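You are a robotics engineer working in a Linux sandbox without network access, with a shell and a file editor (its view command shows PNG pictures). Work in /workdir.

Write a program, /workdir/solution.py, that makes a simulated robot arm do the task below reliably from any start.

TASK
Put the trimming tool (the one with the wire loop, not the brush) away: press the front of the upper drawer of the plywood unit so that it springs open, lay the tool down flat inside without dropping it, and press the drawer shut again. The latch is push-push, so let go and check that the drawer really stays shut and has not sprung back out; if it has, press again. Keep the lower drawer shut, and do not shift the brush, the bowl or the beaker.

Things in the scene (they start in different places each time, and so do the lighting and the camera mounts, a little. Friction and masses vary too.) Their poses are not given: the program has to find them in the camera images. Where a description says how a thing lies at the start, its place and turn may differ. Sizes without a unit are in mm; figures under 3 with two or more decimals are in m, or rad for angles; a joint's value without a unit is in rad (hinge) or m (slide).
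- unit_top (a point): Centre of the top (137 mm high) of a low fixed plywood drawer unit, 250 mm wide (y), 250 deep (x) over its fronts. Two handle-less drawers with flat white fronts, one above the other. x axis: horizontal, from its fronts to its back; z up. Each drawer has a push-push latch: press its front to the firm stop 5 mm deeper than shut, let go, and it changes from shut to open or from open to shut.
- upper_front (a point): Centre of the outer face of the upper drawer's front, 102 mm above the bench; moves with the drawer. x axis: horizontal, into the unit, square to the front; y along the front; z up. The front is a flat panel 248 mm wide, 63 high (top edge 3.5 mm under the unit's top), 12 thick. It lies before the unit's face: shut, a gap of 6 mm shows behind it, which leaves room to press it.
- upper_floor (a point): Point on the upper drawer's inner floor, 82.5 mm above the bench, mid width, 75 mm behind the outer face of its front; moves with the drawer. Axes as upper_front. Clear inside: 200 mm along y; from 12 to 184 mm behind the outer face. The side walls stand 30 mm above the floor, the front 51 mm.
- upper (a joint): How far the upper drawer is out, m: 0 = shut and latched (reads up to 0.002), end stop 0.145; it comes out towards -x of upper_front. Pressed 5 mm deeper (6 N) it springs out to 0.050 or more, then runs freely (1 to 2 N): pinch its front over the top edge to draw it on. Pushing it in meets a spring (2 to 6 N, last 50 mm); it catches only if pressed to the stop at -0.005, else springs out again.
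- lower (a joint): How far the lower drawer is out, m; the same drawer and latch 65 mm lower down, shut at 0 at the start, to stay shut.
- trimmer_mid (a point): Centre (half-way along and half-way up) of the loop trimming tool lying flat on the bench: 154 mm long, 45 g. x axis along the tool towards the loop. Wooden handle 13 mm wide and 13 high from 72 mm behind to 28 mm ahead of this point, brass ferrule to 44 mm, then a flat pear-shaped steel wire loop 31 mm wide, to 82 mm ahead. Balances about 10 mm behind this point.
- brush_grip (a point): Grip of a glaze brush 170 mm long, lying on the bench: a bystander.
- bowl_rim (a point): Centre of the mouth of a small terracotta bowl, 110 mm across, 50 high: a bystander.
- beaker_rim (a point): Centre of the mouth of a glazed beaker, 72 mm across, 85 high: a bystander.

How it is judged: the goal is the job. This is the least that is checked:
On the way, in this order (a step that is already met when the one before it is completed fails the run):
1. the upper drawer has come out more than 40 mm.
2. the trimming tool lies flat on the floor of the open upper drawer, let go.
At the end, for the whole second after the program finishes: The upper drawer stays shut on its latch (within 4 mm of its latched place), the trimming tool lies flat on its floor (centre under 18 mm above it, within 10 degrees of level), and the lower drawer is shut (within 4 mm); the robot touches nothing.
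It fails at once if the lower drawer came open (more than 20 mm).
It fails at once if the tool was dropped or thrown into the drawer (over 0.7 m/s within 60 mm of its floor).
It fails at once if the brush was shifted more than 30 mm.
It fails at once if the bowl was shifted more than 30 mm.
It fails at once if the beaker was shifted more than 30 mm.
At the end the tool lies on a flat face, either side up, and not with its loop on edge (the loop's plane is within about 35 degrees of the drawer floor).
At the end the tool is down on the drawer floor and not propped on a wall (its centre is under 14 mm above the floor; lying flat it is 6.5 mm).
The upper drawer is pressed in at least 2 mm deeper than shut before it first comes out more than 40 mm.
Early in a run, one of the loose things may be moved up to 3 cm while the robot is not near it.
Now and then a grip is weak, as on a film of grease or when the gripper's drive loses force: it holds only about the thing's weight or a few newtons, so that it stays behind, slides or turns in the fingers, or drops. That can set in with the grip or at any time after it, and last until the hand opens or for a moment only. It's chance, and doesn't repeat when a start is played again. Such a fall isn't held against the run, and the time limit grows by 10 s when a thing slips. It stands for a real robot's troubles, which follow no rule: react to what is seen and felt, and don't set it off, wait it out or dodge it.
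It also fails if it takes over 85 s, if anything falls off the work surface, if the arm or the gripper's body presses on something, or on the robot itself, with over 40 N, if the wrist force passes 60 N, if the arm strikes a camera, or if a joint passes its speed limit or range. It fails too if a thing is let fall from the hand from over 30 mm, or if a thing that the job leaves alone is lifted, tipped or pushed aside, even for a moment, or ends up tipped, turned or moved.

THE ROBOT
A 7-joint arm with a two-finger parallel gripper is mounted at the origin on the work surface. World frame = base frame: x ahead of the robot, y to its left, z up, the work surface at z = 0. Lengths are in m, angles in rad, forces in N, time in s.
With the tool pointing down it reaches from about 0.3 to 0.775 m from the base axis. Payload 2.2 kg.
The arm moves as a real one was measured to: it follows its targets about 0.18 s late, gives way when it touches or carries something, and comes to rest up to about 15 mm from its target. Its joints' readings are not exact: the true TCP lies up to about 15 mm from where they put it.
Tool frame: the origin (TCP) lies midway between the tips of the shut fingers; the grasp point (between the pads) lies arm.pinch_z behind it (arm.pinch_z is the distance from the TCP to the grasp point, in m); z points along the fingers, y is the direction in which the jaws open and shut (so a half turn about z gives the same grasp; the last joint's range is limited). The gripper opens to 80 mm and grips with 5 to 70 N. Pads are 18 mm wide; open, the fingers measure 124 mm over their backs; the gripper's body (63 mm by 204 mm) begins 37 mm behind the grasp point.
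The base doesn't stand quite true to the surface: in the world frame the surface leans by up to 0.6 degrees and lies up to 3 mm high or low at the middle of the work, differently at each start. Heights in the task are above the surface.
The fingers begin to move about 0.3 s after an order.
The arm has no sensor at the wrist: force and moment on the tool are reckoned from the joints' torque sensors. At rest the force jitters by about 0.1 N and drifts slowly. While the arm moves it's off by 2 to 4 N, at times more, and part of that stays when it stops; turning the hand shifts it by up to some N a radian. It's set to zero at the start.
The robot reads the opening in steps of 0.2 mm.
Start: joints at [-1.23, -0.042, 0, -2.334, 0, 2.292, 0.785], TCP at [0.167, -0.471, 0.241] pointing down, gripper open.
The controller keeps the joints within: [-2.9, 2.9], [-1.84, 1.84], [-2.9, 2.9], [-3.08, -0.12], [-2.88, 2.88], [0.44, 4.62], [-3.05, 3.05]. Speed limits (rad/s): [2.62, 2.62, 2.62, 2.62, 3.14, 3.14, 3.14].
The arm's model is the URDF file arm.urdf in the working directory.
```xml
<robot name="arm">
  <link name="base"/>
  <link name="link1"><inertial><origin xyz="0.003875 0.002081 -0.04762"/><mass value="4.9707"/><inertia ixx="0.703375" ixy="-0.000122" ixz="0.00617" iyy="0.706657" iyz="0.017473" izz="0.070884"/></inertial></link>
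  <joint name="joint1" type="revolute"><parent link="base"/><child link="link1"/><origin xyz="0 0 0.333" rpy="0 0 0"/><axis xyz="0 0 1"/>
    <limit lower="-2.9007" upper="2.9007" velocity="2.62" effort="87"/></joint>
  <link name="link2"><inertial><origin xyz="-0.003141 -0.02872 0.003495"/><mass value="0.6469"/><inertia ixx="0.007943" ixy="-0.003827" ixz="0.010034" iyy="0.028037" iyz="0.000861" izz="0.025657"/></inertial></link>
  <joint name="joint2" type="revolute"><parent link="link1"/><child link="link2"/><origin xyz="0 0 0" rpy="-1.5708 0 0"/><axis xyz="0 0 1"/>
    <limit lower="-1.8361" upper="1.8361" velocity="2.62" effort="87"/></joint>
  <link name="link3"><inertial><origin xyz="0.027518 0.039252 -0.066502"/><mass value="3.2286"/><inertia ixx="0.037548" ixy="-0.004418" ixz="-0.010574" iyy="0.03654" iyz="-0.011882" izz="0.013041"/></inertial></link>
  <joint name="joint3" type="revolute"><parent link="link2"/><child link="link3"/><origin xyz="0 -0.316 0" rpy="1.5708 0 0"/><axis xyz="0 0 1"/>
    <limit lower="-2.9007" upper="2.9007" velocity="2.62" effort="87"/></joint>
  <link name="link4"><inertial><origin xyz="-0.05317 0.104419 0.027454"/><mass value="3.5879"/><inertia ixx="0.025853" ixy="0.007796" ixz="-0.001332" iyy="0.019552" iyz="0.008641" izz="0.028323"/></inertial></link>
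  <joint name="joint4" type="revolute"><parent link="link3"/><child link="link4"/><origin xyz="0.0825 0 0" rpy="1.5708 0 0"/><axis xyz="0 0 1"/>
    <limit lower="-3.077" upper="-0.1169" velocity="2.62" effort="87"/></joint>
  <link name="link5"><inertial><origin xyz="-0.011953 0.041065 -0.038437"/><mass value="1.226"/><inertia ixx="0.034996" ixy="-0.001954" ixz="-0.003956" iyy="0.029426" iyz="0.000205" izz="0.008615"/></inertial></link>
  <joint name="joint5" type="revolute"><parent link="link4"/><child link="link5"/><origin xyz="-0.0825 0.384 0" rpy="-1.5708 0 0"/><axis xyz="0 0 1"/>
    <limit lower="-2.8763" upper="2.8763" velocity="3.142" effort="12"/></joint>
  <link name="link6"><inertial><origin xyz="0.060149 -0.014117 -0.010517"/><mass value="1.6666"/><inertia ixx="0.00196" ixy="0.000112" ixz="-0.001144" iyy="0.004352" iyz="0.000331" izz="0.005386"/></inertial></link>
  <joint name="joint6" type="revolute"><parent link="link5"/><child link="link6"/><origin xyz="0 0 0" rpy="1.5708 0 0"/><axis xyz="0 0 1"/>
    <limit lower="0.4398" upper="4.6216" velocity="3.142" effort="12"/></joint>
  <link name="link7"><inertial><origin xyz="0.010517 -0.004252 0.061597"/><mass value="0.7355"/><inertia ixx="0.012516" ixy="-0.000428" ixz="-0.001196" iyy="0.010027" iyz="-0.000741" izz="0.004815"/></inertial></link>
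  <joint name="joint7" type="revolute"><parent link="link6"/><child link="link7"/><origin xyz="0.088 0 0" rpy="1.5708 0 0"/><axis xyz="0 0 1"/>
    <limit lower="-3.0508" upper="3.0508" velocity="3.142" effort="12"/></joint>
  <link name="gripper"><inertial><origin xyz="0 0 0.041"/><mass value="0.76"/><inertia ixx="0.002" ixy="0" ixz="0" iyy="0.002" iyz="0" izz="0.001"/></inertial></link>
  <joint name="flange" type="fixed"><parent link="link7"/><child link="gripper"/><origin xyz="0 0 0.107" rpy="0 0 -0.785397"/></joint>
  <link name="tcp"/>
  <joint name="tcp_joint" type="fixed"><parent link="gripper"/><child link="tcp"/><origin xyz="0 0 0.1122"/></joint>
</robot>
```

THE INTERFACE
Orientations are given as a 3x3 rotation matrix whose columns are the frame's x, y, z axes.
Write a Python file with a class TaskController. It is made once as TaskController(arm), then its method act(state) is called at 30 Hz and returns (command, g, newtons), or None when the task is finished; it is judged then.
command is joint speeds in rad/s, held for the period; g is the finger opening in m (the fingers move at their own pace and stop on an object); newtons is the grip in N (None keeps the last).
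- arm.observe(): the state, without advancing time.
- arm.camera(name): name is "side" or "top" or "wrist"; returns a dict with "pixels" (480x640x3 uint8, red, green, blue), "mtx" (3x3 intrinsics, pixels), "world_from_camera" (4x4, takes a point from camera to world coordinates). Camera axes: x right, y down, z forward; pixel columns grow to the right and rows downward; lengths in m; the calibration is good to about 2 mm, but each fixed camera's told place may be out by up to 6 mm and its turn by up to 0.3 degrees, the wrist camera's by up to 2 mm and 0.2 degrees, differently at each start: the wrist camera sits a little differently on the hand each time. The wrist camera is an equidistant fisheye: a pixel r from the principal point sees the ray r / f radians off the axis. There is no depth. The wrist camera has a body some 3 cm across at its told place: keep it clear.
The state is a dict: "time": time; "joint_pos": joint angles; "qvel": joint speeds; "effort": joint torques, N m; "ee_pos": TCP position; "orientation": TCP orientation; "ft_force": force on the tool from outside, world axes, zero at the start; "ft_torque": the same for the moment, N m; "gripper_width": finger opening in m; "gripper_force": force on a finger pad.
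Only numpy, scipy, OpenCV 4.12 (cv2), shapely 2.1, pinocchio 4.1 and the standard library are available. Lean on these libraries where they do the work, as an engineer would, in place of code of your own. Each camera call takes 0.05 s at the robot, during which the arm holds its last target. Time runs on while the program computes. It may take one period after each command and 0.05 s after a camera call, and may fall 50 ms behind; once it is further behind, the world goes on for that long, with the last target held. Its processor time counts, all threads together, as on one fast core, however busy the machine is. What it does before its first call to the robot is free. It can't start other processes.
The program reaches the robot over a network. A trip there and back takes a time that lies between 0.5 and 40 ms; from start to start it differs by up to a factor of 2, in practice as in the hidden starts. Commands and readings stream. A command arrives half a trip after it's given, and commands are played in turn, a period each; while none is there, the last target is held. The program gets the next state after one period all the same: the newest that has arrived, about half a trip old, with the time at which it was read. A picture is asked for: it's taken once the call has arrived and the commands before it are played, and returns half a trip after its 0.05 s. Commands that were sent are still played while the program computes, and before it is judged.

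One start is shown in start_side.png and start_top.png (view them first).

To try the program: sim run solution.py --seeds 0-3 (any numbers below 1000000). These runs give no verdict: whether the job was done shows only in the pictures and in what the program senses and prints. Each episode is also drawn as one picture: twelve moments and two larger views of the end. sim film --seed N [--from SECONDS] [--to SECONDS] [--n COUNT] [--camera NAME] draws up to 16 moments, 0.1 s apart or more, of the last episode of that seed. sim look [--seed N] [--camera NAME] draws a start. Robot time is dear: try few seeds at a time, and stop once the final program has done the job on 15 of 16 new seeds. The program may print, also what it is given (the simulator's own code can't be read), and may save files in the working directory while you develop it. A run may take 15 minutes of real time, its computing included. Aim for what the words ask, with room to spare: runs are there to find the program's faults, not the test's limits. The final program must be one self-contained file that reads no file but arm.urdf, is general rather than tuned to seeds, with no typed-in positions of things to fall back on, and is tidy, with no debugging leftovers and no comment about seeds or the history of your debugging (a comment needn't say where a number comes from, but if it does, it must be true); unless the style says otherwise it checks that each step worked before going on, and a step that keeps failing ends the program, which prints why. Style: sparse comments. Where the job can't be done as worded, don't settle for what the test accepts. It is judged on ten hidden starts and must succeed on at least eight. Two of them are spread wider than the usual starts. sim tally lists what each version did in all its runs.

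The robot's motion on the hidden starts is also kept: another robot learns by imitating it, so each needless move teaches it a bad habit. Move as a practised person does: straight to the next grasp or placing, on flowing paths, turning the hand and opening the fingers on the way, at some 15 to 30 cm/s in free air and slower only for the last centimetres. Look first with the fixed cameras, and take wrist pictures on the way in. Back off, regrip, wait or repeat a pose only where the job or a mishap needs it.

View /workdir/start_side.png

View /workdir/start_top.png

```bash
cd /workdir; ls -la; sim --help; sim run --help; sim look --help; sim film --help; nproc; python3 -V
```

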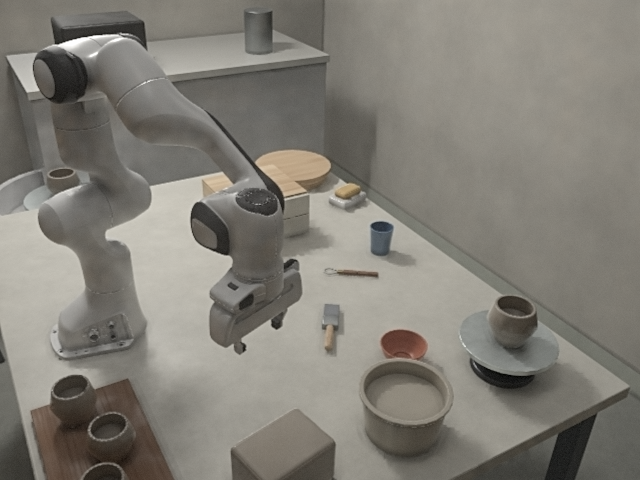

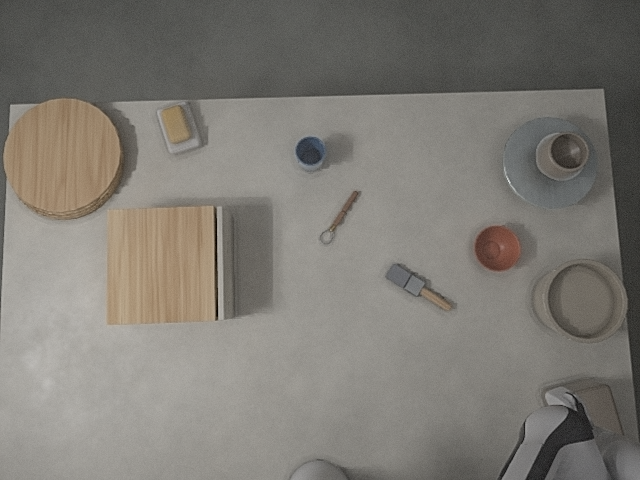

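```text
total 788
drwxr-xr-x  3 agent agent   4096 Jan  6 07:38 .
drwxr-xr-x 23 root  root    4096 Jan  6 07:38 ..
-rw-r--r--  1 agent agent   3568 Jan  1  1970 arm.urdf
drwxr-xr-x  2 agent agent   4096 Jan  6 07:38 pics
-rw-r--r--  1 agent agent 373286 Jan  1  1970 start_side.png
-rw-r--r--  1 agent agent 410556 Jan  1  1970 start_top.png
usage: sim [-h] {run,look,film,tally} ...

positional arguments:
  {run,look,film,tally}

options:
  -h, --help            show this help message and exit
usage: sim run [-h] [--seeds SEEDS] [--film] program

positional arguments:
  program

options:
  -h, --help     show this help message and exit
  --seeds SEEDS
  --film
usage: sim look [-h] [--seed SEED] [--camera CAMERA]

options:
  -h, --help       show this help message and exit
  --seed SEED
  --camera CAMERA
usage: sim film [-h] [--seed SEED] [--from START] [--to STOP] [--n N]
                [--camera CAMERA]

options:
  -h, --help       show this help message and exit
  --seed SEED
  --from START
  --to STOP
  --n N
  --camera CAMERA
4
Python 3.13.15
```

```bash
cd /workdir; for s in 1 2 3; do sim look --seed $s; done; sim look --seed 1 --camera wrist; ls pics; sim tally; python3 -c "import matplotlib; print(matplotlib.__version__)"; pip list 2>/dev/null
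```

```text
picture: /workdir/pics/look_1.png
picture: /workdir/pics/look_2.png
picture: /workdir/pics/look_3.png
picture: /workdir/pics/look_4.png
look_1.png
look_2.png
look_3.png
look_4.png
no runs yet
Traceback (most recent call last):
  File "<string>", line 1, in <module>
    import matplotlib; print(matplotlib.__version__)
    ^^^^^^^^^^^^^^^^^
ModuleNotFoundError: No module named 'matplotlib'
```

View /workdir/pics/look_1.png

View /workdir/pics/look_2.png

View /workdir/pics/look_4.png

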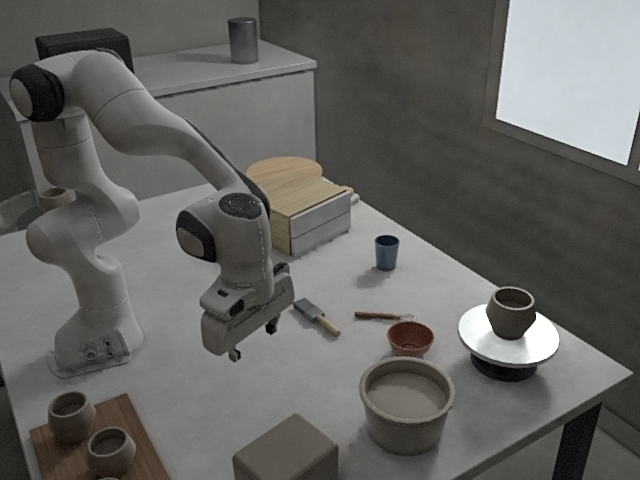

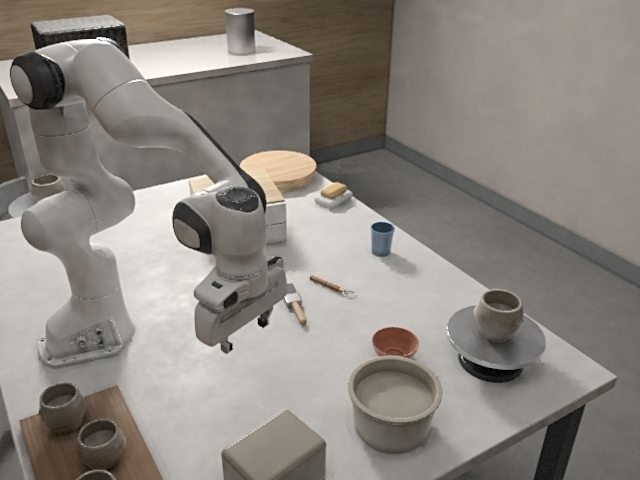

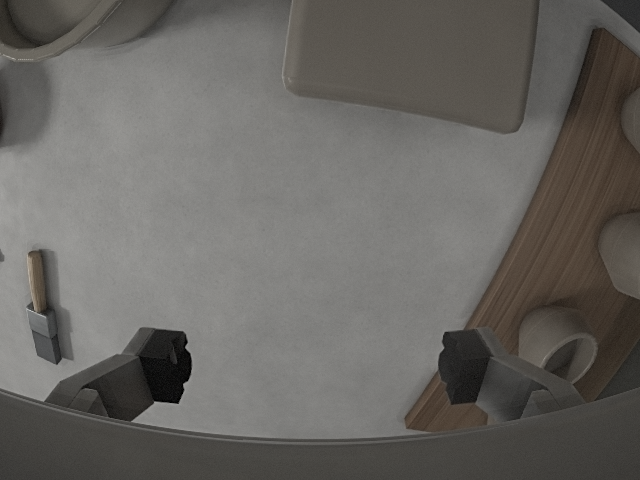

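```bash
cd /workdir; mkdir -p dev data; cat > dev/grab.py <<'E'
import numpy as np, pickle, os, time
class TaskController:
    def __init__(s, arm):
        s.arm=arm
    def act(s, st):
        d={n:s.arm.camera(n) for n in ('top','side','wrist')}
        d['state']=st
        k=len([f for f in os.listdir('/workdir/data') if f.startswith('g')])
        pickle.dump(d,open('/workdir/data/g%02d_%d.pkl'%(k,os.getpid()),'wb'))
        np.set_printoptions(precision=4,suppress=True)
        print(k,s.arm.pinch_z,[a for a in dir(s.arm) if not a.startswith('_')])
        if k==0:
            print(st)
            for n in ('top','side','wrist'): print(n,{a:b for a,b in d[n].items() if a!='pixels'})
        return None
E
time sim run dev/grab.py --seeds 0-1; ls data pics
```

```text
seed 0: ran (1.52 s)
  peaks (forces smoothed over 0.04 s; joint_speed as a share of its limit): {'wrist_N': 0.07, 'joint_speed': 0.0}
  printed:
    1 0.0088 ['PlanningError', 'camera', 'observe', 'pinch_z']
seed 1: ran (1.53 s)
  peaks (forces smoothed over 0.04 s; joint_speed as a share of its limit): {'wrist_N': 0.04, 'joint_speed': 0.0}
  printed:
    0 0.0088 ['PlanningError', 'camera', 'observe', 'pinch_z']
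    {'time': 0.0, 'joint_pos': array([-1.2301, -0.0428,  0.0001, -2.3374,  0.    ,  2.2924,  0.7854]), 'qvel': array([-0.002 ,  0.0001,  0.0024,  0.0022,  0.0015,  0.0023,  0.0009]), 'effort': array([  0.2114, -26.8166,   0.1921,  21.0372,   0.4686,   2.3537,
             0.0203]), 'ee_pos': array([ 0.1667, -0.4701,  0.2404]), 'orientation': array([[ 0.3342, -0.9425, -0.0007],
           [-0.9425, -0.3342,  0.0021],
           [-0.0022,  0.    , -1.    ]]), 'ft_force': array([0., 0., 0.]), 'ft_torque': array([ 0.0022, -0.0051,  0.0015]), 'gripper_force': 0.0, 'gripper_width': 0.080541}
    top {'mtx': array([[525.2553,   0.    , 318.8281],
           [  0.    , 525.2553, 236.2544],
           [  0.    ,   0.    ,   1.    ]]), 'world_from_camera': array([[-0.02  , -0.9903,  0.1373,  0.422 ],
           [-0.9998,  0.0202,  0.0002, -0.0092],
           [-0.0029, -0.1373, -0.9905,  1.2599],
           [ 0.    ,  0.    ,  0.    ,  1.    ]])}
    side {'mtx': array([[635.1768,   0.    , 318.1246],
           [  0.    , 635.1768, 239.2294],
           [  0.    ,   0.    ,   1.    ]]), 'world_from_camera': array([[ 0.8502, -0.2841,  0.4432, -0.1896],
           [-0.5256, -0.4092,  0.7459, -1.316 ],
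           [-0.0306, -0.8671, -0.4972,  0.9718],
           [ 0.    ,  0.    ,  0.    ,  1.    ]])}
    wrist {'mtx': array([[371.6483,   0.    , 319.1275],
           [  0.    , 371.6483, 230.6193],
           [  0.    ,   0.    ,   1.    ]]), 'world_from_camera': array([[-0.9428, -0.3145, -0.1105,  0.1905],
           [-0.3334,  0.8903,  0.3103, -0.5374],
           [ 0.0008,  0.3294, -0.9442,  0.3324],
           [ 0.    ,  0.    ,  0.    ,  1.    ]])}
2 run
data:
g00_1098.pkl
g01_1097.pkl

pics:
look_1.png
look_2.png
look_3.png
look_4.png

real	0m3.904s
user	0m0.022s
sys	0m0.007s
```

```bash
cd /workdir; sim run dev/grab.py --seeds 2-23 | grep -c ran; ls data; cat > dev/mont.py <<'E'
import pickle,glob,cv2,numpy as np
fs=sorted(glob.glob('/workdir/data/g*.pkl'))
ims=[pickle.load(open(f,'rb'))['top']['pixels'][:,:,::-1].copy() for f in fs]
for i,im in enumerate(ims): cv2.putText(im,str(i),(10,30),0,1,(0,255,255),2)
for k in range(0,len(ims),12):
    a=[i[40:440] for i in ims[k:k+12]]
    cv2.imwrite('/workdir/pics/m%d.png'%(k//12),np.vstack([np.hstack(a[j:j+3]) for j in range(0,12,3)]))
E
python3 dev/mont.py
```

View /workdir/pics/m0.png

View /workdir/pics/m1.png

```text
22
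g00_1098.pkl
g01_1097.pkl
g02_1356.pkl
g03_1358.pkl
g04_1359.pkl
g05_1360.pkl
g06_1828.pkl
g07_1831.pkl
g08_1834.pkl
g09_1836.pkl
g10_2285.pkl
g11_2303.pkl
g12_2306.pkl
g13_2309.pkl
g14_2761.pkl
g15_2719.pkl
g16_2778.pkl
g17_2781.pkl
g18_3190.pkl
g19_3247.pkl
g20_3250.pkl
g21_3253.pkl
g22_3646.pkl
g23_3719.pkl
```

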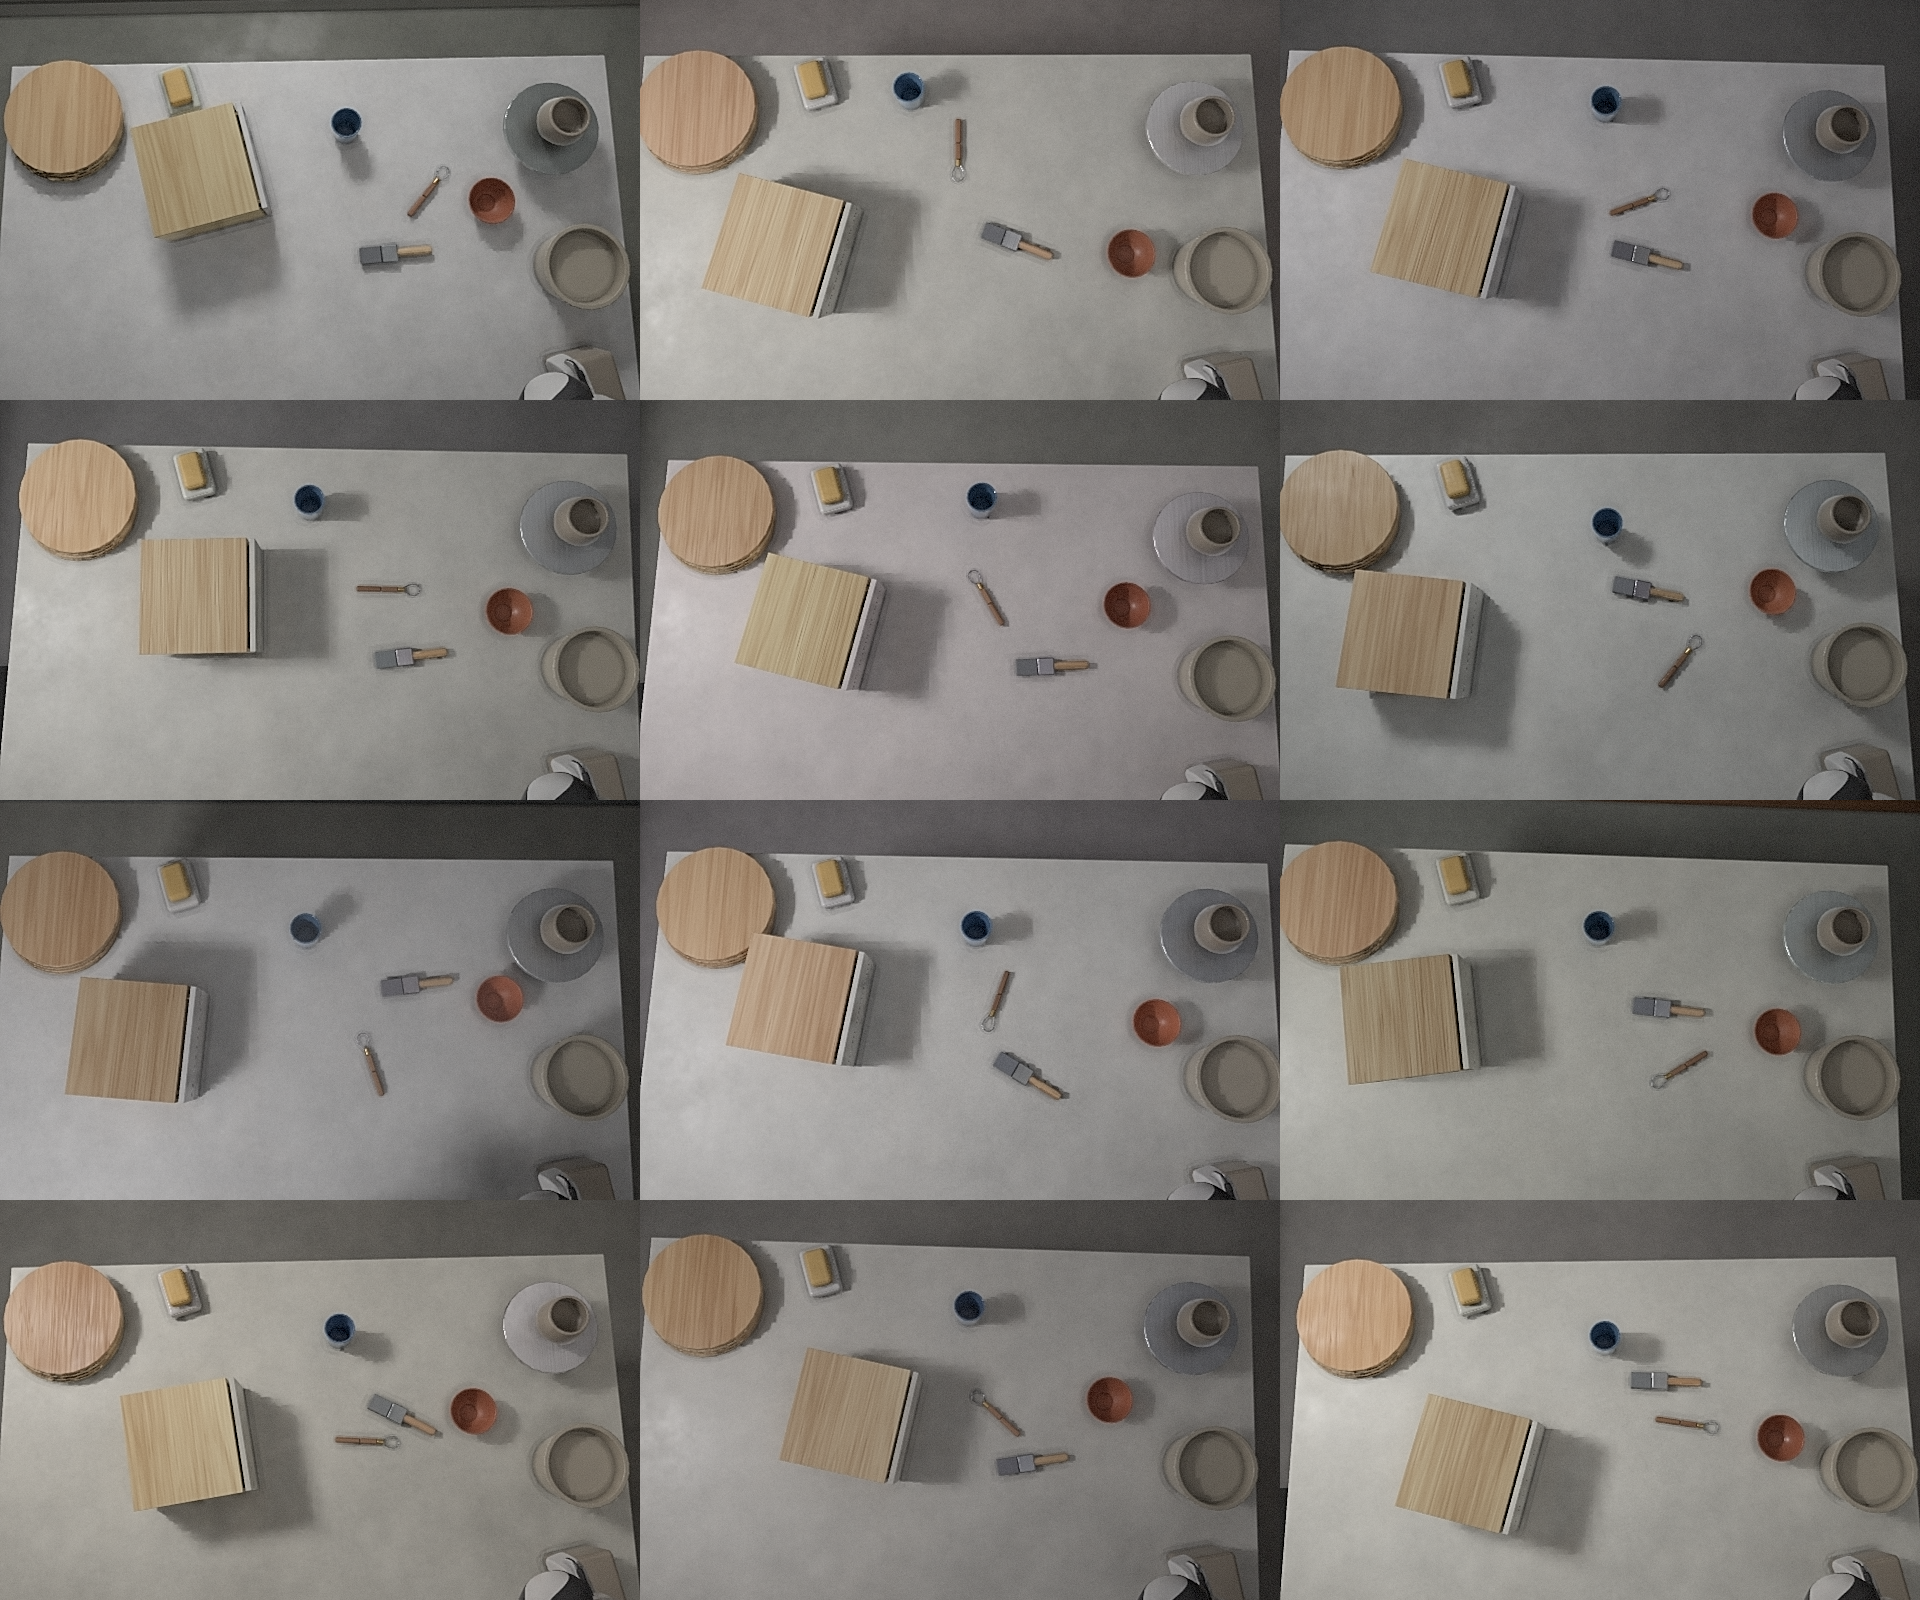

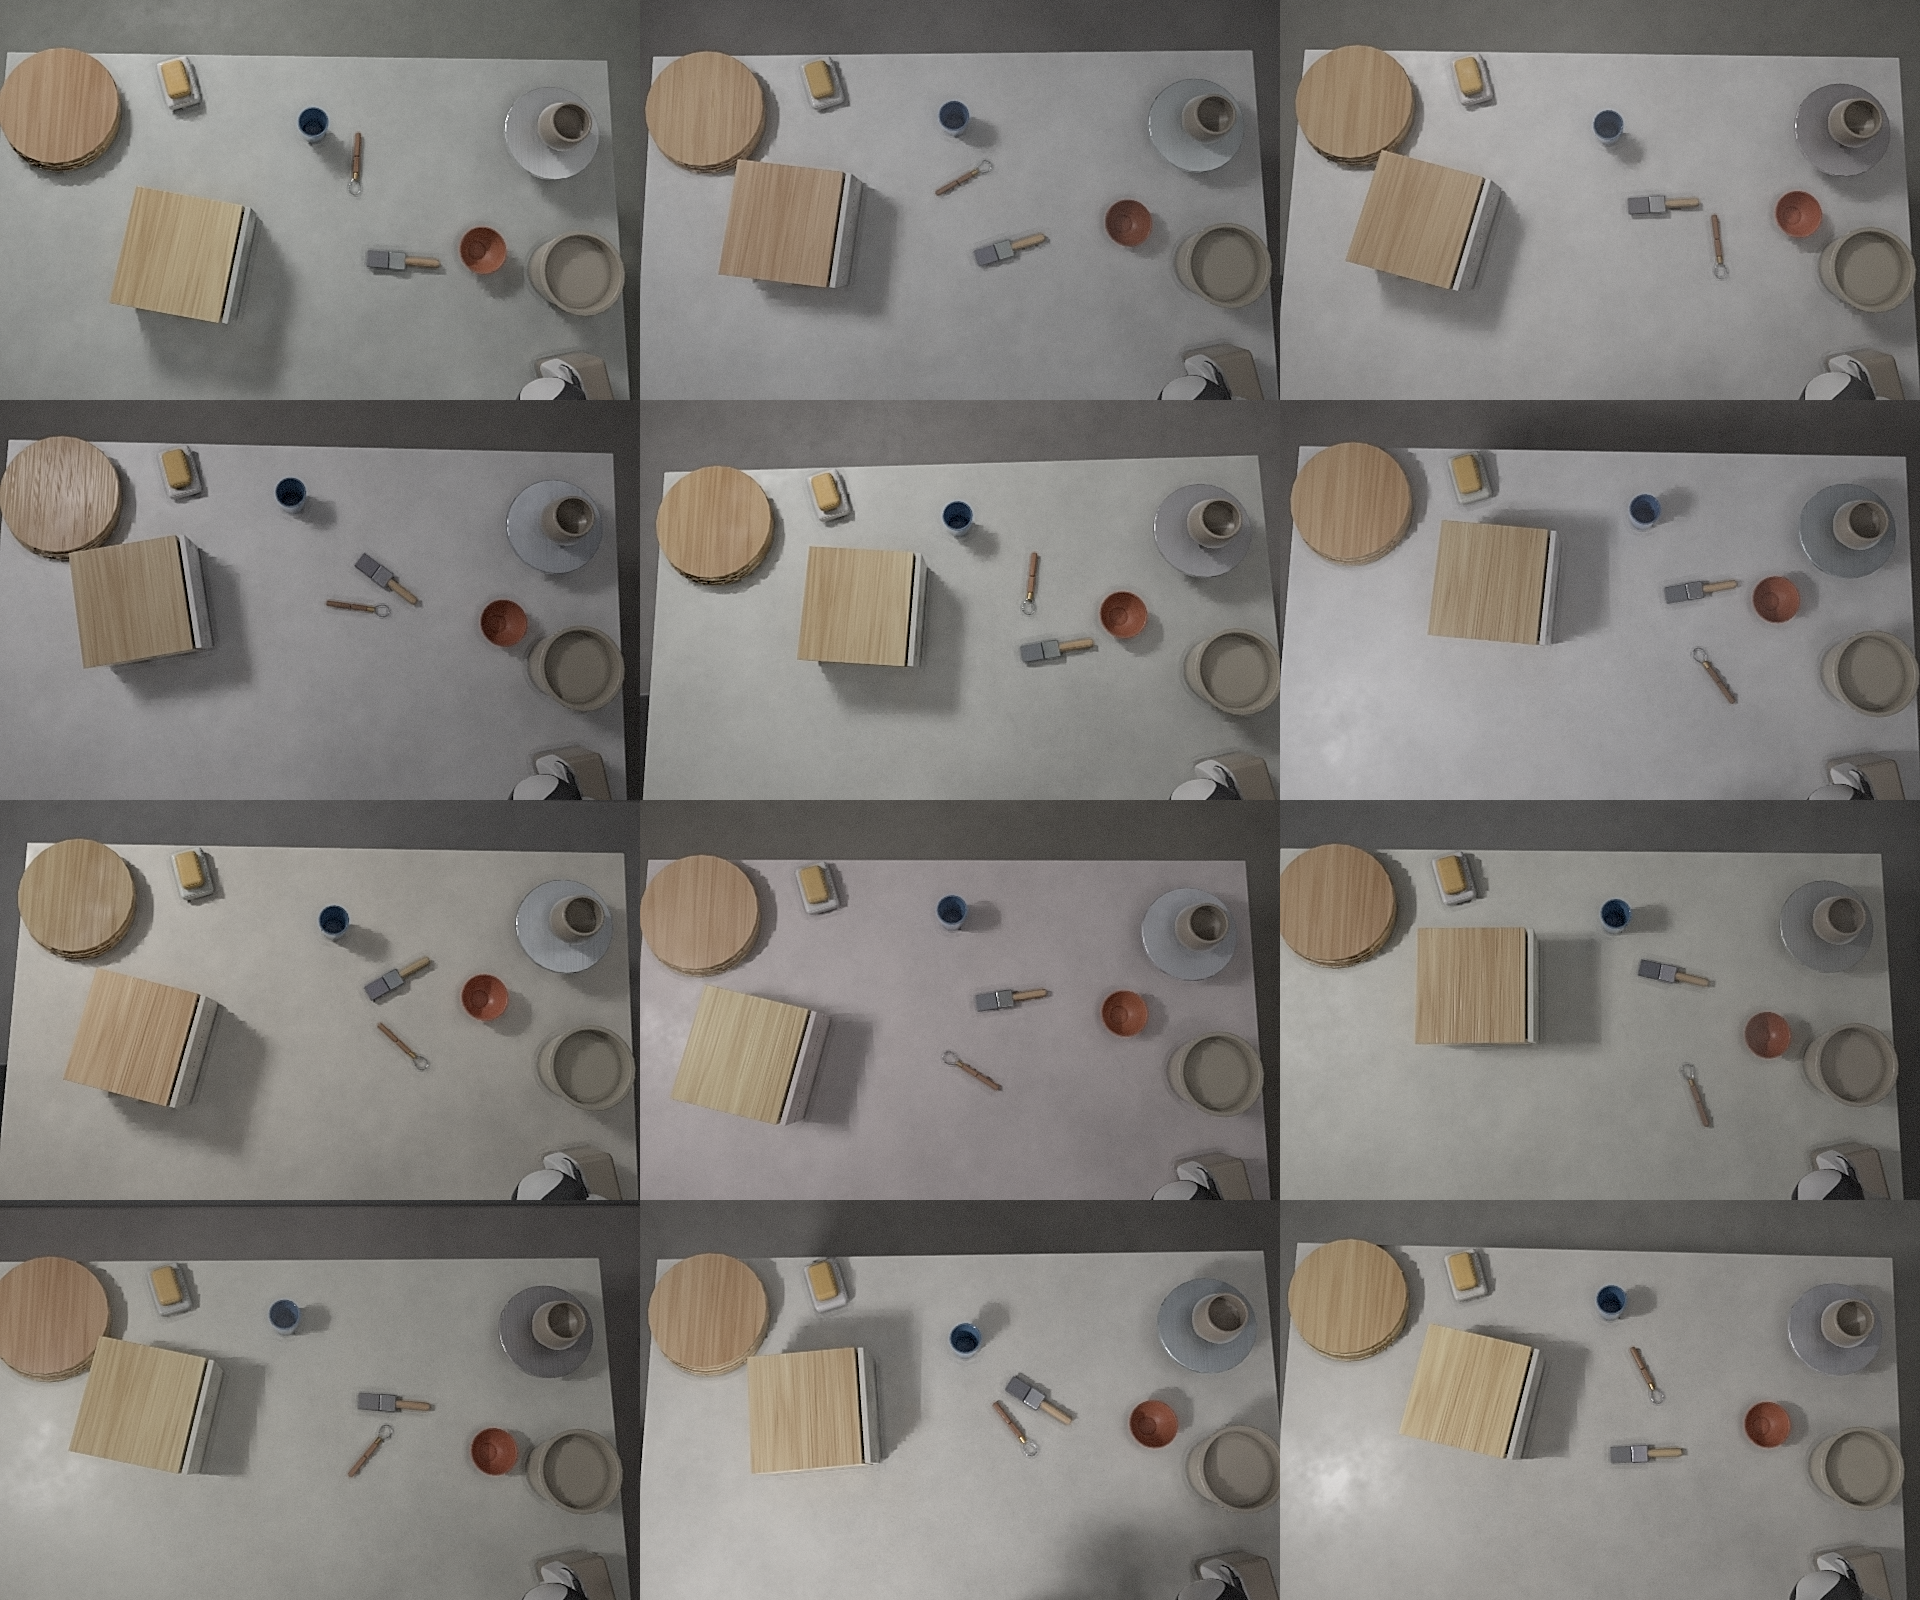

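```bash
cd /workdir; cat > dev/z.py <<'E'
import pickle,glob,cv2,numpy as np
np.set_printoptions(precision=4,suppress=True)
fs=sorted(glob.glob('/workdir/data/g*.pkl'))
D=[pickle.load(open(f,'rb')) for f in fs]
for d in D[:10]:
    T=np.eye(4);T[:3,:3]=d['state']['orientation'];T[:3,3]=d['state']['ee_pos']
    M=np.linalg.inv(T)@d['wrist']['world_from_camera']
    print(M[:3,3],M[:3,2],d['wrist']['mtx'][[0,0,1],[0,2,2]],d['top']['world_from_camera'][:3,3],d['state']['ee_pos'])
a=cv2.resize(D[10]['top']['pixels'][130:310,130:450,::-1],None,fx=4,fy=4,interpolation=cv2.INTER_CUBIC)
b=cv2.resize(D[0]['side']['pixels'][160:340,150:470,::-1],None,fx=4,fy=4,interpolation=cv2.INTER_CUBIC)
cv2.imwrite('pics/z.png',np.vstack([a,b]))
E
python3 dev/z.py
```

View /workdir/pics/z.png

```text
[ 0.0712  0.0001 -0.0922] [-0.3274  0.0005  0.9449] [371.6483 319.1275 230.6193] [ 0.422  -0.0092  1.2599] [ 0.1667 -0.4701  0.2404]
[ 0.0712  0.0001 -0.0922] [-0.3274  0.0005  0.9449] [371.6483 319.1275 230.6193] [ 0.4293 -0.0274  1.2403] [ 0.1667 -0.4701  0.2404]
[ 0.0712  0.0001 -0.0922] [-0.3274  0.0005  0.9449] [371.6483 319.1275 230.6193] [ 0.4208 -0.0017  1.2632] [ 0.1667 -0.4701  0.2404]
[ 0.0712  0.0001 -0.0922] [-0.3274  0.0005  0.9449] [371.6483 319.1275 230.6193] [ 0.4235 -0.0134  1.2611] [ 0.1667 -0.4701  0.2404]
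[ 0.0712  0.0001 -0.0922] [-0.3274  0.0005  0.9449] [371.6483 319.1275 230.6193] [ 0.4201 -0.0208  1.266 ] [ 0.1667 -0.4701  0.2404]
[ 0.0712  0.0001 -0.0922] [-0.3274  0.0005  0.9449] [371.6483 319.1275 230.6193] [ 0.4218 -0.0088  1.249 ] [ 0.1667 -0.4701  0.2404]
[ 0.0712  0.0001 -0.0922] [-0.3274  0.0005  0.9449] [371.6483 319.1275 230.6193] [ 0.4576 -0.0262  1.2554] [ 0.1667 -0.4701  0.2404]
[ 0.0712  0.0001 -0.0922] [-0.3274  0.0005  0.9449] [371.6483 319.1275 230.6193] [ 0.4025 -0.0294  1.2432] [ 0.1667 -0.4701  0.2404]
[ 0.0712  0.0001 -0.0922] [-0.3274  0.0005  0.9449] [371.6483 319.1275 230.6193] [ 0.4479 -0.0004  1.2548] [ 0.1667 -0.4701  0.2404]
[ 0.0712  0.0001 -0.0922] [-0.3274  0.0004  0.9449] [371.6483 319.1275 230.6193] [ 0.4304 -0.0061  1.2636] [ 0.1667 -0.4701  0.2404]
```

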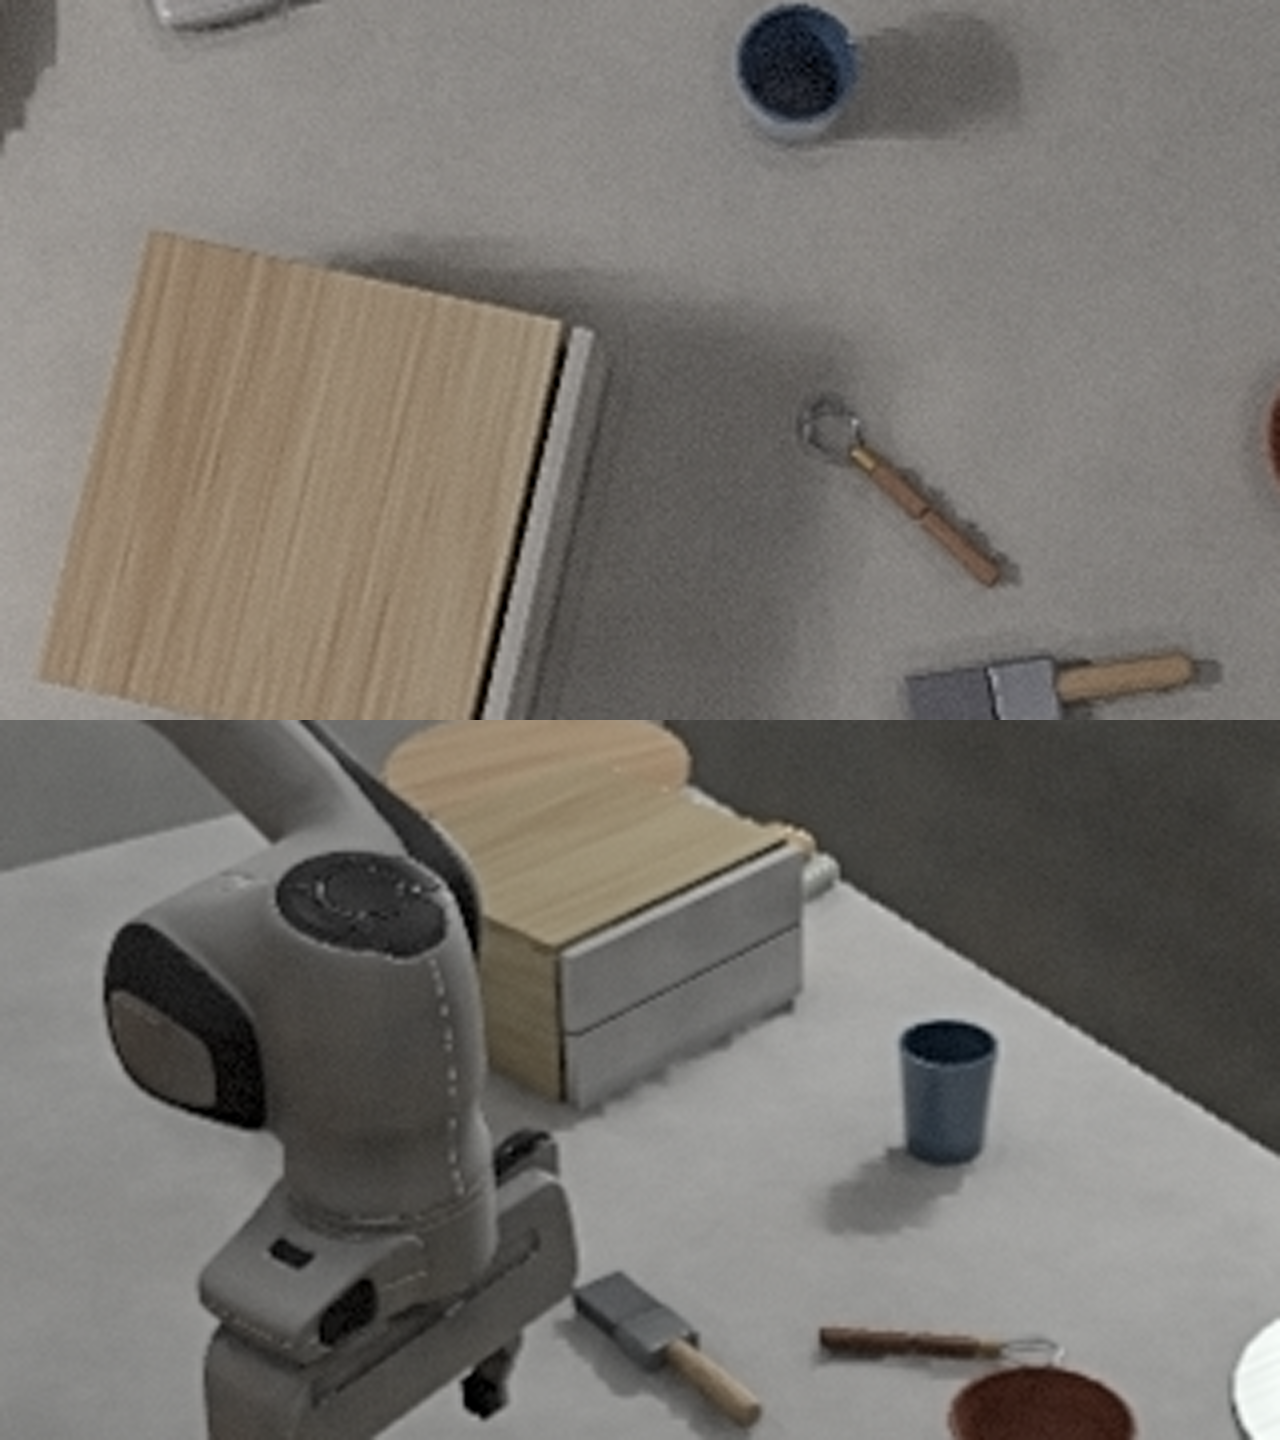

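```bash
cd /workdir; cat > dev/vis.py <<'E'
import cv2
import numpy as np
import pinocchio as pin
from scipy.optimize import least_squares
from scipy.spatial.transform import Rotation
from shapely import affinity
from shapely.geometry import LineString, Point, box

cv2.setNumThreads(1)

# Unit frame: origin on the bench under the middle of the shut fronts' outer face, x into the unit.
UNIT_TOP, UNIT_HALF, UNIT_FACE, UNIT_BACK = 0.137, 0.125, 0.018, 0.250
FRONT_TOP, FRONT_BOTTOM, FRONT_HALF, FRONT_THICK = 0.1335, 0.0705, 0.124, 0.012
FLOOR, INNER_BACK, TRAVEL = 0.0825, 0.184, 0.145
# Trimmer frame: origin half-way along it, x towards the loop.
BUTT, NECK, FERRULE, LOOP_END, THICK, BALANCE = -0.072, 0.028, 0.044, 0.082, 0.013, -0.010


def wrap(a):
    return (a + np.pi) % (2 * np.pi) - np.pi


def heading(a):
    return np.array([np.cos(a), np.sin(a), 0.0])


def frame(p, yaw):
    T = np.eye(4)
    T[:3, :3] = Rotation.from_euler("z", yaw).as_matrix()
    T[:3, 3] = p
    return T


def yaw_of(T):
    return np.arctan2(T[1, 0], T[0, 0])


def apply(T, p):
    return np.asarray(p, float) @ T[:3, :3].T + T[:3, 3]


class Picture:
    def __init__(self, shot, fisheye):
        self.rgb, self.K, self.fisheye = shot["pixels"], shot["mtx"], fisheye
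        self.pose = shot["world_from_camera"]

    def project(self, p):
        c = (p - self.pose[:3, 3]) @ self.pose[:3, :3]
        if self.fisheye:
            r = np.hypot(c[..., 0], c[..., 1]) + 1e-9
            scale = np.arctan2(r, c[..., 2]) / r
        else:
            scale = 1 / c[..., 2]
        return c[..., :2] * scale[..., None] * np.diag(self.K)[:2] + self.K[:2, 2]

    def at(self, uv):
        uv = uv.astype(np.float32)
        return cv2.remap(self.rgb, uv, None, cv2.INTER_LINEAR, borderMode=cv2.BORDER_REPLICATE).astype(np.float32)

    def plan(self, T, xs, ys):
        """The picture redrawn on the xy plane of T: rows run along x, columns along y."""
        grid = np.stack(np.broadcast_arrays(xs[:, None], ys[None, :], 0.0), -1)
        return self.at(self.project(apply(T, grid)))


def warmth(rgb):
    return (rgb[..., 0] - rgb[..., 2]) / (rgb.sum(-1) + 30)


def redness(rgb):
    return (rgb[..., 0] - rgb[..., 1]) / (rgb.sum(-1) + 30)


def lightness(rgb):
    return np.log(rgb.mean(-1) + 10)


def find_unit(top):
    """The unit's frame from the overhead picture: a wooden rectangle with a dark slit along one side."""
    step = 0.005
    xs, ys = np.arange(0.1, 1.0, step), np.arange(-0.7, 0.8, step)
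    warm = cv2.blur(warmth(top.plan(frame([0, 0, UNIT_TOP], 0), xs, ys)), (3, 3))
    wood = np.clip((warm - np.median(warm) - 0.02) / 0.03, 0, 1).astype(np.float32)
    u, v = np.meshgrid(*[np.arange(-40, 41) * step] * 2, indexing="ij")
    best = (-1,)
    for a in np.radians(np.arange(0, 90, 5)):
        d = np.maximum(abs(u * np.cos(a) + v * np.sin(a)), abs(v * np.cos(a) - u * np.sin(a)))
        inside, ring = d < 0.118, (d > 0.124) & (d < 0.145)
        score = cv2.filter2D(wood, -1, inside / inside.sum() - ring / ring.sum(), borderType=cv2.BORDER_CONSTANT)
        i, j = np.unravel_index(score.argmax(), score.shape)
        best = max(best, (score[i, j], xs[i], ys[j], a))
    score, x, y, a = best
    if score < 0.6:
        return None
    across, along = np.arange(-0.14, -0.09, 0.001), np.arange(-0.1, 0.1, 0.004)
    best = (-1,)
    for yaw in (np.radians(np.arange(-5, 6))[:, None] + a + np.arange(4) * np.pi / 2).ravel():
        row = lightness(top.plan(frame([x, y, UNIT_TOP], yaw), across, along)).mean(1)
        slit = np.minimum(row[:-14], row[14:]) - row[7:-7]
        best = max(best, (slit.max(), yaw, across[7 + slit.argmax()]))
    _, yaw, offset = best
    return frame(np.array([x, y, 0]) + (offset - 0.015) * heading(yaw), yaw)


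def blobs(mask, xs, ys):
    """Centre, long axis, length and width of each patch of a plan's mask."""
    count, labels, stats, _ = cv2.connectedComponentsWithStats(mask.astype(np.uint8))
    for k in range(1, count):
        left, row, cols, rows, area = stats[k]
        if area < 25:
            continue
        i, j = np.nonzero(labels[row:row + rows, left:left + cols] == k)
        p = np.c_[xs[i + row], ys[j + left]]
        var, axes = np.linalg.eigh(np.cov(p.T))
        yield p.mean(0), np.arctan2(axes[1, 1], axes[0, 1]), *np.sqrt(12 * np.maximum(var[::-1], 0))
E
cat > dev/t1.py <<'E'
import sys; sys.path.insert(0,'/workdir/dev')
from vis import *
import pickle,glob,time
np.set_printoptions(precision=3,suppress=True)
fs=sorted(glob.glob('/workdir/data/g*.pkl'))
for k,f in enumerate(fs):
    d=pickle.load(open(f,'rb')); top=Picture(d['top'],False)
    t=time.time();U=find_unit(top);t=time.time()-t
    print(k,U[:2,3],round(np.degrees(yaw_of(U))),round(t,3))
    xs,ys=np.arange(.25,.95,.002),np.arange(-.55,.3,.002)
    im=top.plan(frame([0,0,.01],0),xs,ys); im=cv2.blur(im,(2,2));w=warmth(im);w-=np.median(w); r=redness(im);r-=np.median(r);l=lightness(im);l-=np.median(l)
    for c,a,L,W in blobs(w>.045,xs,ys):
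        if L<.2 and W<.03 and L>.05:
            i,j=int((c[0]-xs[0])/.002),int((c[1]-ys[0])/.002)
            p=im if 0 else top.plan(frame([*c,.01],a),np.linspace(-.03,.03,20),np.array([-.002,0,.002]))
            print('     ',c,round(np.degrees(a)),np.array([L,W]),np.array([np.median(warmth(p))-np.median(warmth(im)),np.median(redness(p))-np.median(redness(im)),np.median(lightness(p))-np.median(lightness(im))]))
E
python3 dev/t1.py
```

```text
0 [0.651 0.126] 104 0.067
      [ 0.462 -0.232] 93 [0.078 0.023] [ 0.099  0.043 -0.079]
      [ 0.59  -0.259] 140 [0.116 0.016] [ 0.122  0.079 -0.419]
1 [0.45  0.235] 75 0.061
      [ 0.473 -0.2  ] 69 [0.081 0.024] [ 0.096  0.055 -0.08 ]
      [ 0.731 -0.022] 179 [0.113 0.017] [ 0.127  0.081 -0.371]
2 [0.48  0.186] 77 0.057
      [ 0.449 -0.182] 77 [0.082 0.023] [ 0.11   0.049 -0.108]
      [ 0.583 -0.104] 111 [0.114 0.017] [ 0.139  0.081 -0.477]
3 [0.562 0.14 ] 93 0.057
      [ 0.446 -0.26 ] 97 [0.082 0.023] [ 0.118  0.06  -0.158]
      [ 0.598 -0.144] 90 [0.116 0.014] [ 0.116  0.073 -0.511]
      [0.865 0.295] -176 [0.052 0.012] [ 0.14   0.05  -0.551]
4 [0.496 0.204] 77 0.056
      [ 0.44  -0.268] 93 [0.08  0.023] [ 0.119  0.055 -0.236]
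      [ 0.585 -0.078] -150 [0.115 0.017] [ 0.111  0.064 -0.304]
      [0.86  0.296] -175 [0.051 0.012] [ 0.127  0.044 -0.626]
5 [0.479 0.267] 83 0.063
      [ 0.419 -0.197] 140 [0.114 0.016] [ 0.117  0.071 -0.552]
      [ 0.59  -0.181] 77 [0.079 0.023] [ 0.113  0.055 -0.278]
6 [0.481 0.246] 86 0.06
      [ 0.426 -0.156] -161 [0.115 0.015] [ 0.095  0.057 -0.306]
      [ 0.64  -0.304] 98 [0.078 0.022] [ 0.09   0.045 -0.148]
7 [0.542 0.224] 82 0.058
      [ 0.388 -0.202] 60 [0.081 0.024] [ 0.106  0.052 -0.121]
      [ 0.604 -0.093] 162 [0.114 0.015] [ 0.114  0.072 -0.512]
8 [0.54  0.258] 99 0.055
      [ 0.438 -0.242] 122 [0.113 0.015] [ 0.114  0.074 -0.483]
      [0.452 0.295] -176 [0.099 0.013] [ 0.073  0.035 -0.105]
      [ 0.565 -0.242] 85 [0.08  0.022] [ 0.095  0.052 -0.122]
      [0.867 0.295] -174 [0.054 0.014] [ 0.135  0.052 -0.61 ]
9 [0.513 0.15 ] 98 0.058
      [ 0.498 -0.111] 86 [0.114 0.015] [ 0.107  0.068 -0.367]
      [ 0.533 -0.253] 62 [0.081 0.023] [ 0.1    0.057 -0.145]
10 [0.49  0.085] 79 0.057
      [ 0.428 -0.25 ] 99 [0.079 0.022] [ 0.098  0.049 -0.119]
      [ 0.523 -0.129] 48 [0.116 0.016] [ 0.101  0.065 -0.301]
11 [0.404 0.16 ] 76 0.058
      [ 0.53  -0.192] 81 [0.115 0.015] [ 0.128  0.078 -0.504]
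      [ 0.629 -0.205] 87 [0.082 0.023] [ 0.132  0.073 -0.245]
      [0.854 0.296] -177 [0.053 0.01 ] [ 0.112  0.041 -0.618]
12 [0.432 0.148] 80 0.057
      [ 0.441 -0.264] 85 [0.079 0.023] [ 0.104  0.054 -0.21 ]
      [ 0.694 -0.111] 176 [0.113 0.018] [ 0.124  0.08  -0.405]
13 [0.509 0.239] 83 0.058
      [ 0.483 -0.173] 107 [0.077 0.022] [ 0.095  0.044 -0.113]
      [ 0.629 -0.006] 118 [0.113 0.014] [ 0.089  0.056 -0.359]
14 [0.478 0.267] 76 0.056
      [ 0.487 -0.278] -174 [0.113 0.015] [ 0.096  0.061 -0.42 ]
      [0.599 0.294] 174 [0.07  0.014] [ 0.067  0.03  -0.073]
      [ 0.571 -0.196] 95 [0.075 0.02 ] [ 0.08   0.035 -0.174]
15 [0.56 0.25] 101 0.055
      [0.488 0.291] -175 [0.13  0.022] [ 0.09   0.037 -0.134]
      [ 0.552 -0.095] 83 [0.115 0.015] [ 0.122  0.074 -0.576]
      [ 0.59  -0.217] 53 [0.081 0.022] [ 0.103  0.046 -0.231]
16 [0.563 0.084] 85 0.057
      [ 0.484 -0.278] 98 [0.079 0.023] [ 0.107  0.05  -0.158]
      [ 0.653 -0.181] 172 [0.115 0.018] [ 0.128  0.082 -0.274]
      [0.864 0.295] -176 [0.06  0.014] [ 0.145  0.055 -0.452]
17 [0.586 0.109] 86 0.056
      [ 0.387 -0.273] -144 [0.114 0.014] [ 0.086  0.052 -0.451]
      [ 0.61  -0.276] 100 [0.078 0.02 ] [ 0.089  0.041 -0.131]
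18 [0.43  0.271] 77 0.055
      [ 0.472 -0.185] 48 [0.114 0.015] [ 0.109  0.067 -0.438]
      [ 0.65  -0.227] 121 [0.075 0.021] [ 0.084  0.035 -0.229]
19 [0.436 0.31 ] 77 0.055
      [ 0.42  -0.066] 58 [0.113 0.015] [ 0.103  0.061 -0.331]
      [ 0.611 -0.189] 99 [0.08  0.022] [ 0.094  0.04  -0.115]
20 [0.592 0.111] 91 0.054
      [ 0.33  -0.271] -161 [0.114 0.013] [ 0.066  0.048 -0.38 ]
      [ 0.626 -0.259] 77 [0.075 0.02 ] [ 0.076  0.039 -0.144]
      [0.865 0.295] -174 [0.055 0.013] [ 0.144  0.057 -0.6  ]
21 [0.556 0.225] 77 0.057
      [ 0.467 -0.134] 139 [0.113 0.015] [ 0.105  0.069 -0.371]
      [ 0.587 -0.252] 84 [0.081 0.021] [ 0.095  0.053 -0.218]
22 [0.559 0.19 ] 94 0.055
      [ 0.53 -0.12] -143 [0.115 0.017] [ 0.111  0.075 -0.4  ]
      [ 0.553 -0.228] 56 [0.077 0.022] [ 0.085  0.042 -0.083]
      [0.864 0.296] -176 [0.051 0.012] [ 0.126  0.05  -0.591]
23 [0.548 0.141] 78 0.059
      [ 0.446 -0.178] 93 [0.081 0.021] [ 0.092  0.038 -0.08 ]
      [ 0.649 -0.124] -153 [0.115 0.017] [ 0.108  0.067 -0.385]
      [0.87  0.295] -175 [0.059 0.014] [ 0.142  0.052 -0.495]
```

```bash
cd /workdir; cat > dev/exp1.py <<'E'
import sys; sys.path.insert(0,'/workdir/dev')
exec(open('/workdir/dev/vis.py').read())
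import pickle,os
DT=1/30
def rot(x): return Rotation.from_euler('ZYX',[x[3],x[4],np.pi+x[5]]).as_matrix()
class TaskController:
    def __init__(s,arm):
        s.arm=arm; s.m=pin.buildModelFromUrdf('arm.urdf'); s.d=s.m.createData(); s.f=s.m.getFrameId('tcp'); s.gen=s.run(); s.log=[]; s.pics=[]; s.g=.08;s.N=20
    def ik(s,q,x):
        R=rot(x)
        for _ in range(4):
            J=pin.computeFrameJacobian(s.m,s.d,q,s.f,pin.LOCAL_WORLD_ALIGNED); pin.framesForwardKinematics(s.m,s.d,q); T=s.d.oMf[s.f]
            e=np.r_[x[:3]-T.translation,pin.log3(R@T.rotation.T)]
            A=np.vstack([J,[0,0,.3,0,0,0,0]]); q=q+np.linalg.solve(A.T@A+1e-5*np.eye(7),A.T@np.r_[e,-.3*q[2]])
        return q
    def act(s,st):
        s.st=st
        try: return next(s.gen)
        except StopIteration:
            pickle.dump((s.log,s.pics,s.U),open('/workdir/data/e1_%d.pkl'%round(s.U[0,3]*1000),'wb')); return None
    def tick(s):
        q=s.ik(s.q,s.x); v=(q-s.q)/DT; s.q=q; s.log.append((s.st,q.copy(),s.x.copy()))
        yield v,s.g,s.N
    def go(s,x,T):
        a=s.x.copy(); n=int(T*30)
        for i in range(1,n+1):
            u=i/n; s.x=a+(np.array(x)-a)*u*u*(3-2*u); yield from s.tick()
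    def pic(s):
        p={'wrist':s.arm.camera('wrist'),'st':s.st,'after':s.arm.observe()}; s.pics.append(p)
    def run(s):
        s.U=U=find_unit(Picture(s.arm.camera('top'),False)); a=yaw_of(U)-np.pi/2
        s.q=s.st['joint_pos'].copy(); s.x=np.r_[s.st['ee_pos'],yaw_of(s.st['orientation']),0,0]
        P=lambda x,y,z,t=0: np.r_[apply(U,[x,y,z]),a+t,0,0]
        s.g=0
        yield from s.go(P(-.14,0,.25),3); s.pic()
        yield from s.go(s.x,1); s.pic()
        yield from s.go(P(-.07,0,.19),.7); s.pic()
        yield from s.go(P(-.04,0,.115),.8); yield from s.go(s.x,.8); s.pic()
        for i in range(200):
            s.x[:3]+=U[:3,0]*.015*DT; yield from s.tick()
            if i==0: f0=s.st['ft_force']
            if -(s.st['ft_force']-f0)@U[:3,0]>18: break
        yield from s.go(s.x,.5); s.pic()
        yield from s.go(P(-.11,0,.115),1.5); yield from s.go(s.x,.5); s.pic()
        yield from s.go(P(-.07,0,.17),.8);s.g=.04; yield from s.go(s.x,.8); s.pic()
        s.pics.append({n:s.arm.camera(n) for n in('top','side')})
E
sim run dev/exp1.py --seeds 2-3; ls data/e1* pics
```

```text
seed 2: ran (16.68 s)
  peaks (forces smoothed over 0.04 s; joint_speed as a share of its limit): {'wrist_N': 19.04, 'joint_speed': 0.3}
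seed 3: ran (16.84 s)
  peaks (forces smoothed over 0.04 s; joint_speed as a share of its limit): {'wrist_N': 17.91, 'joint_speed': 0.27}
seed 2 drawn, picture: /workdir/pics/film_26_2.png
seed 3 drawn, picture: /workdir/pics/film_26_3.png
2 run
data/e1_480.pkl
data/e1_562.pkl

pics:
film_26_2.png
film_26_3.png
look_1.png
look_2.png
look_3.png
look_4.png
m0.png
m1.png
z.png
```

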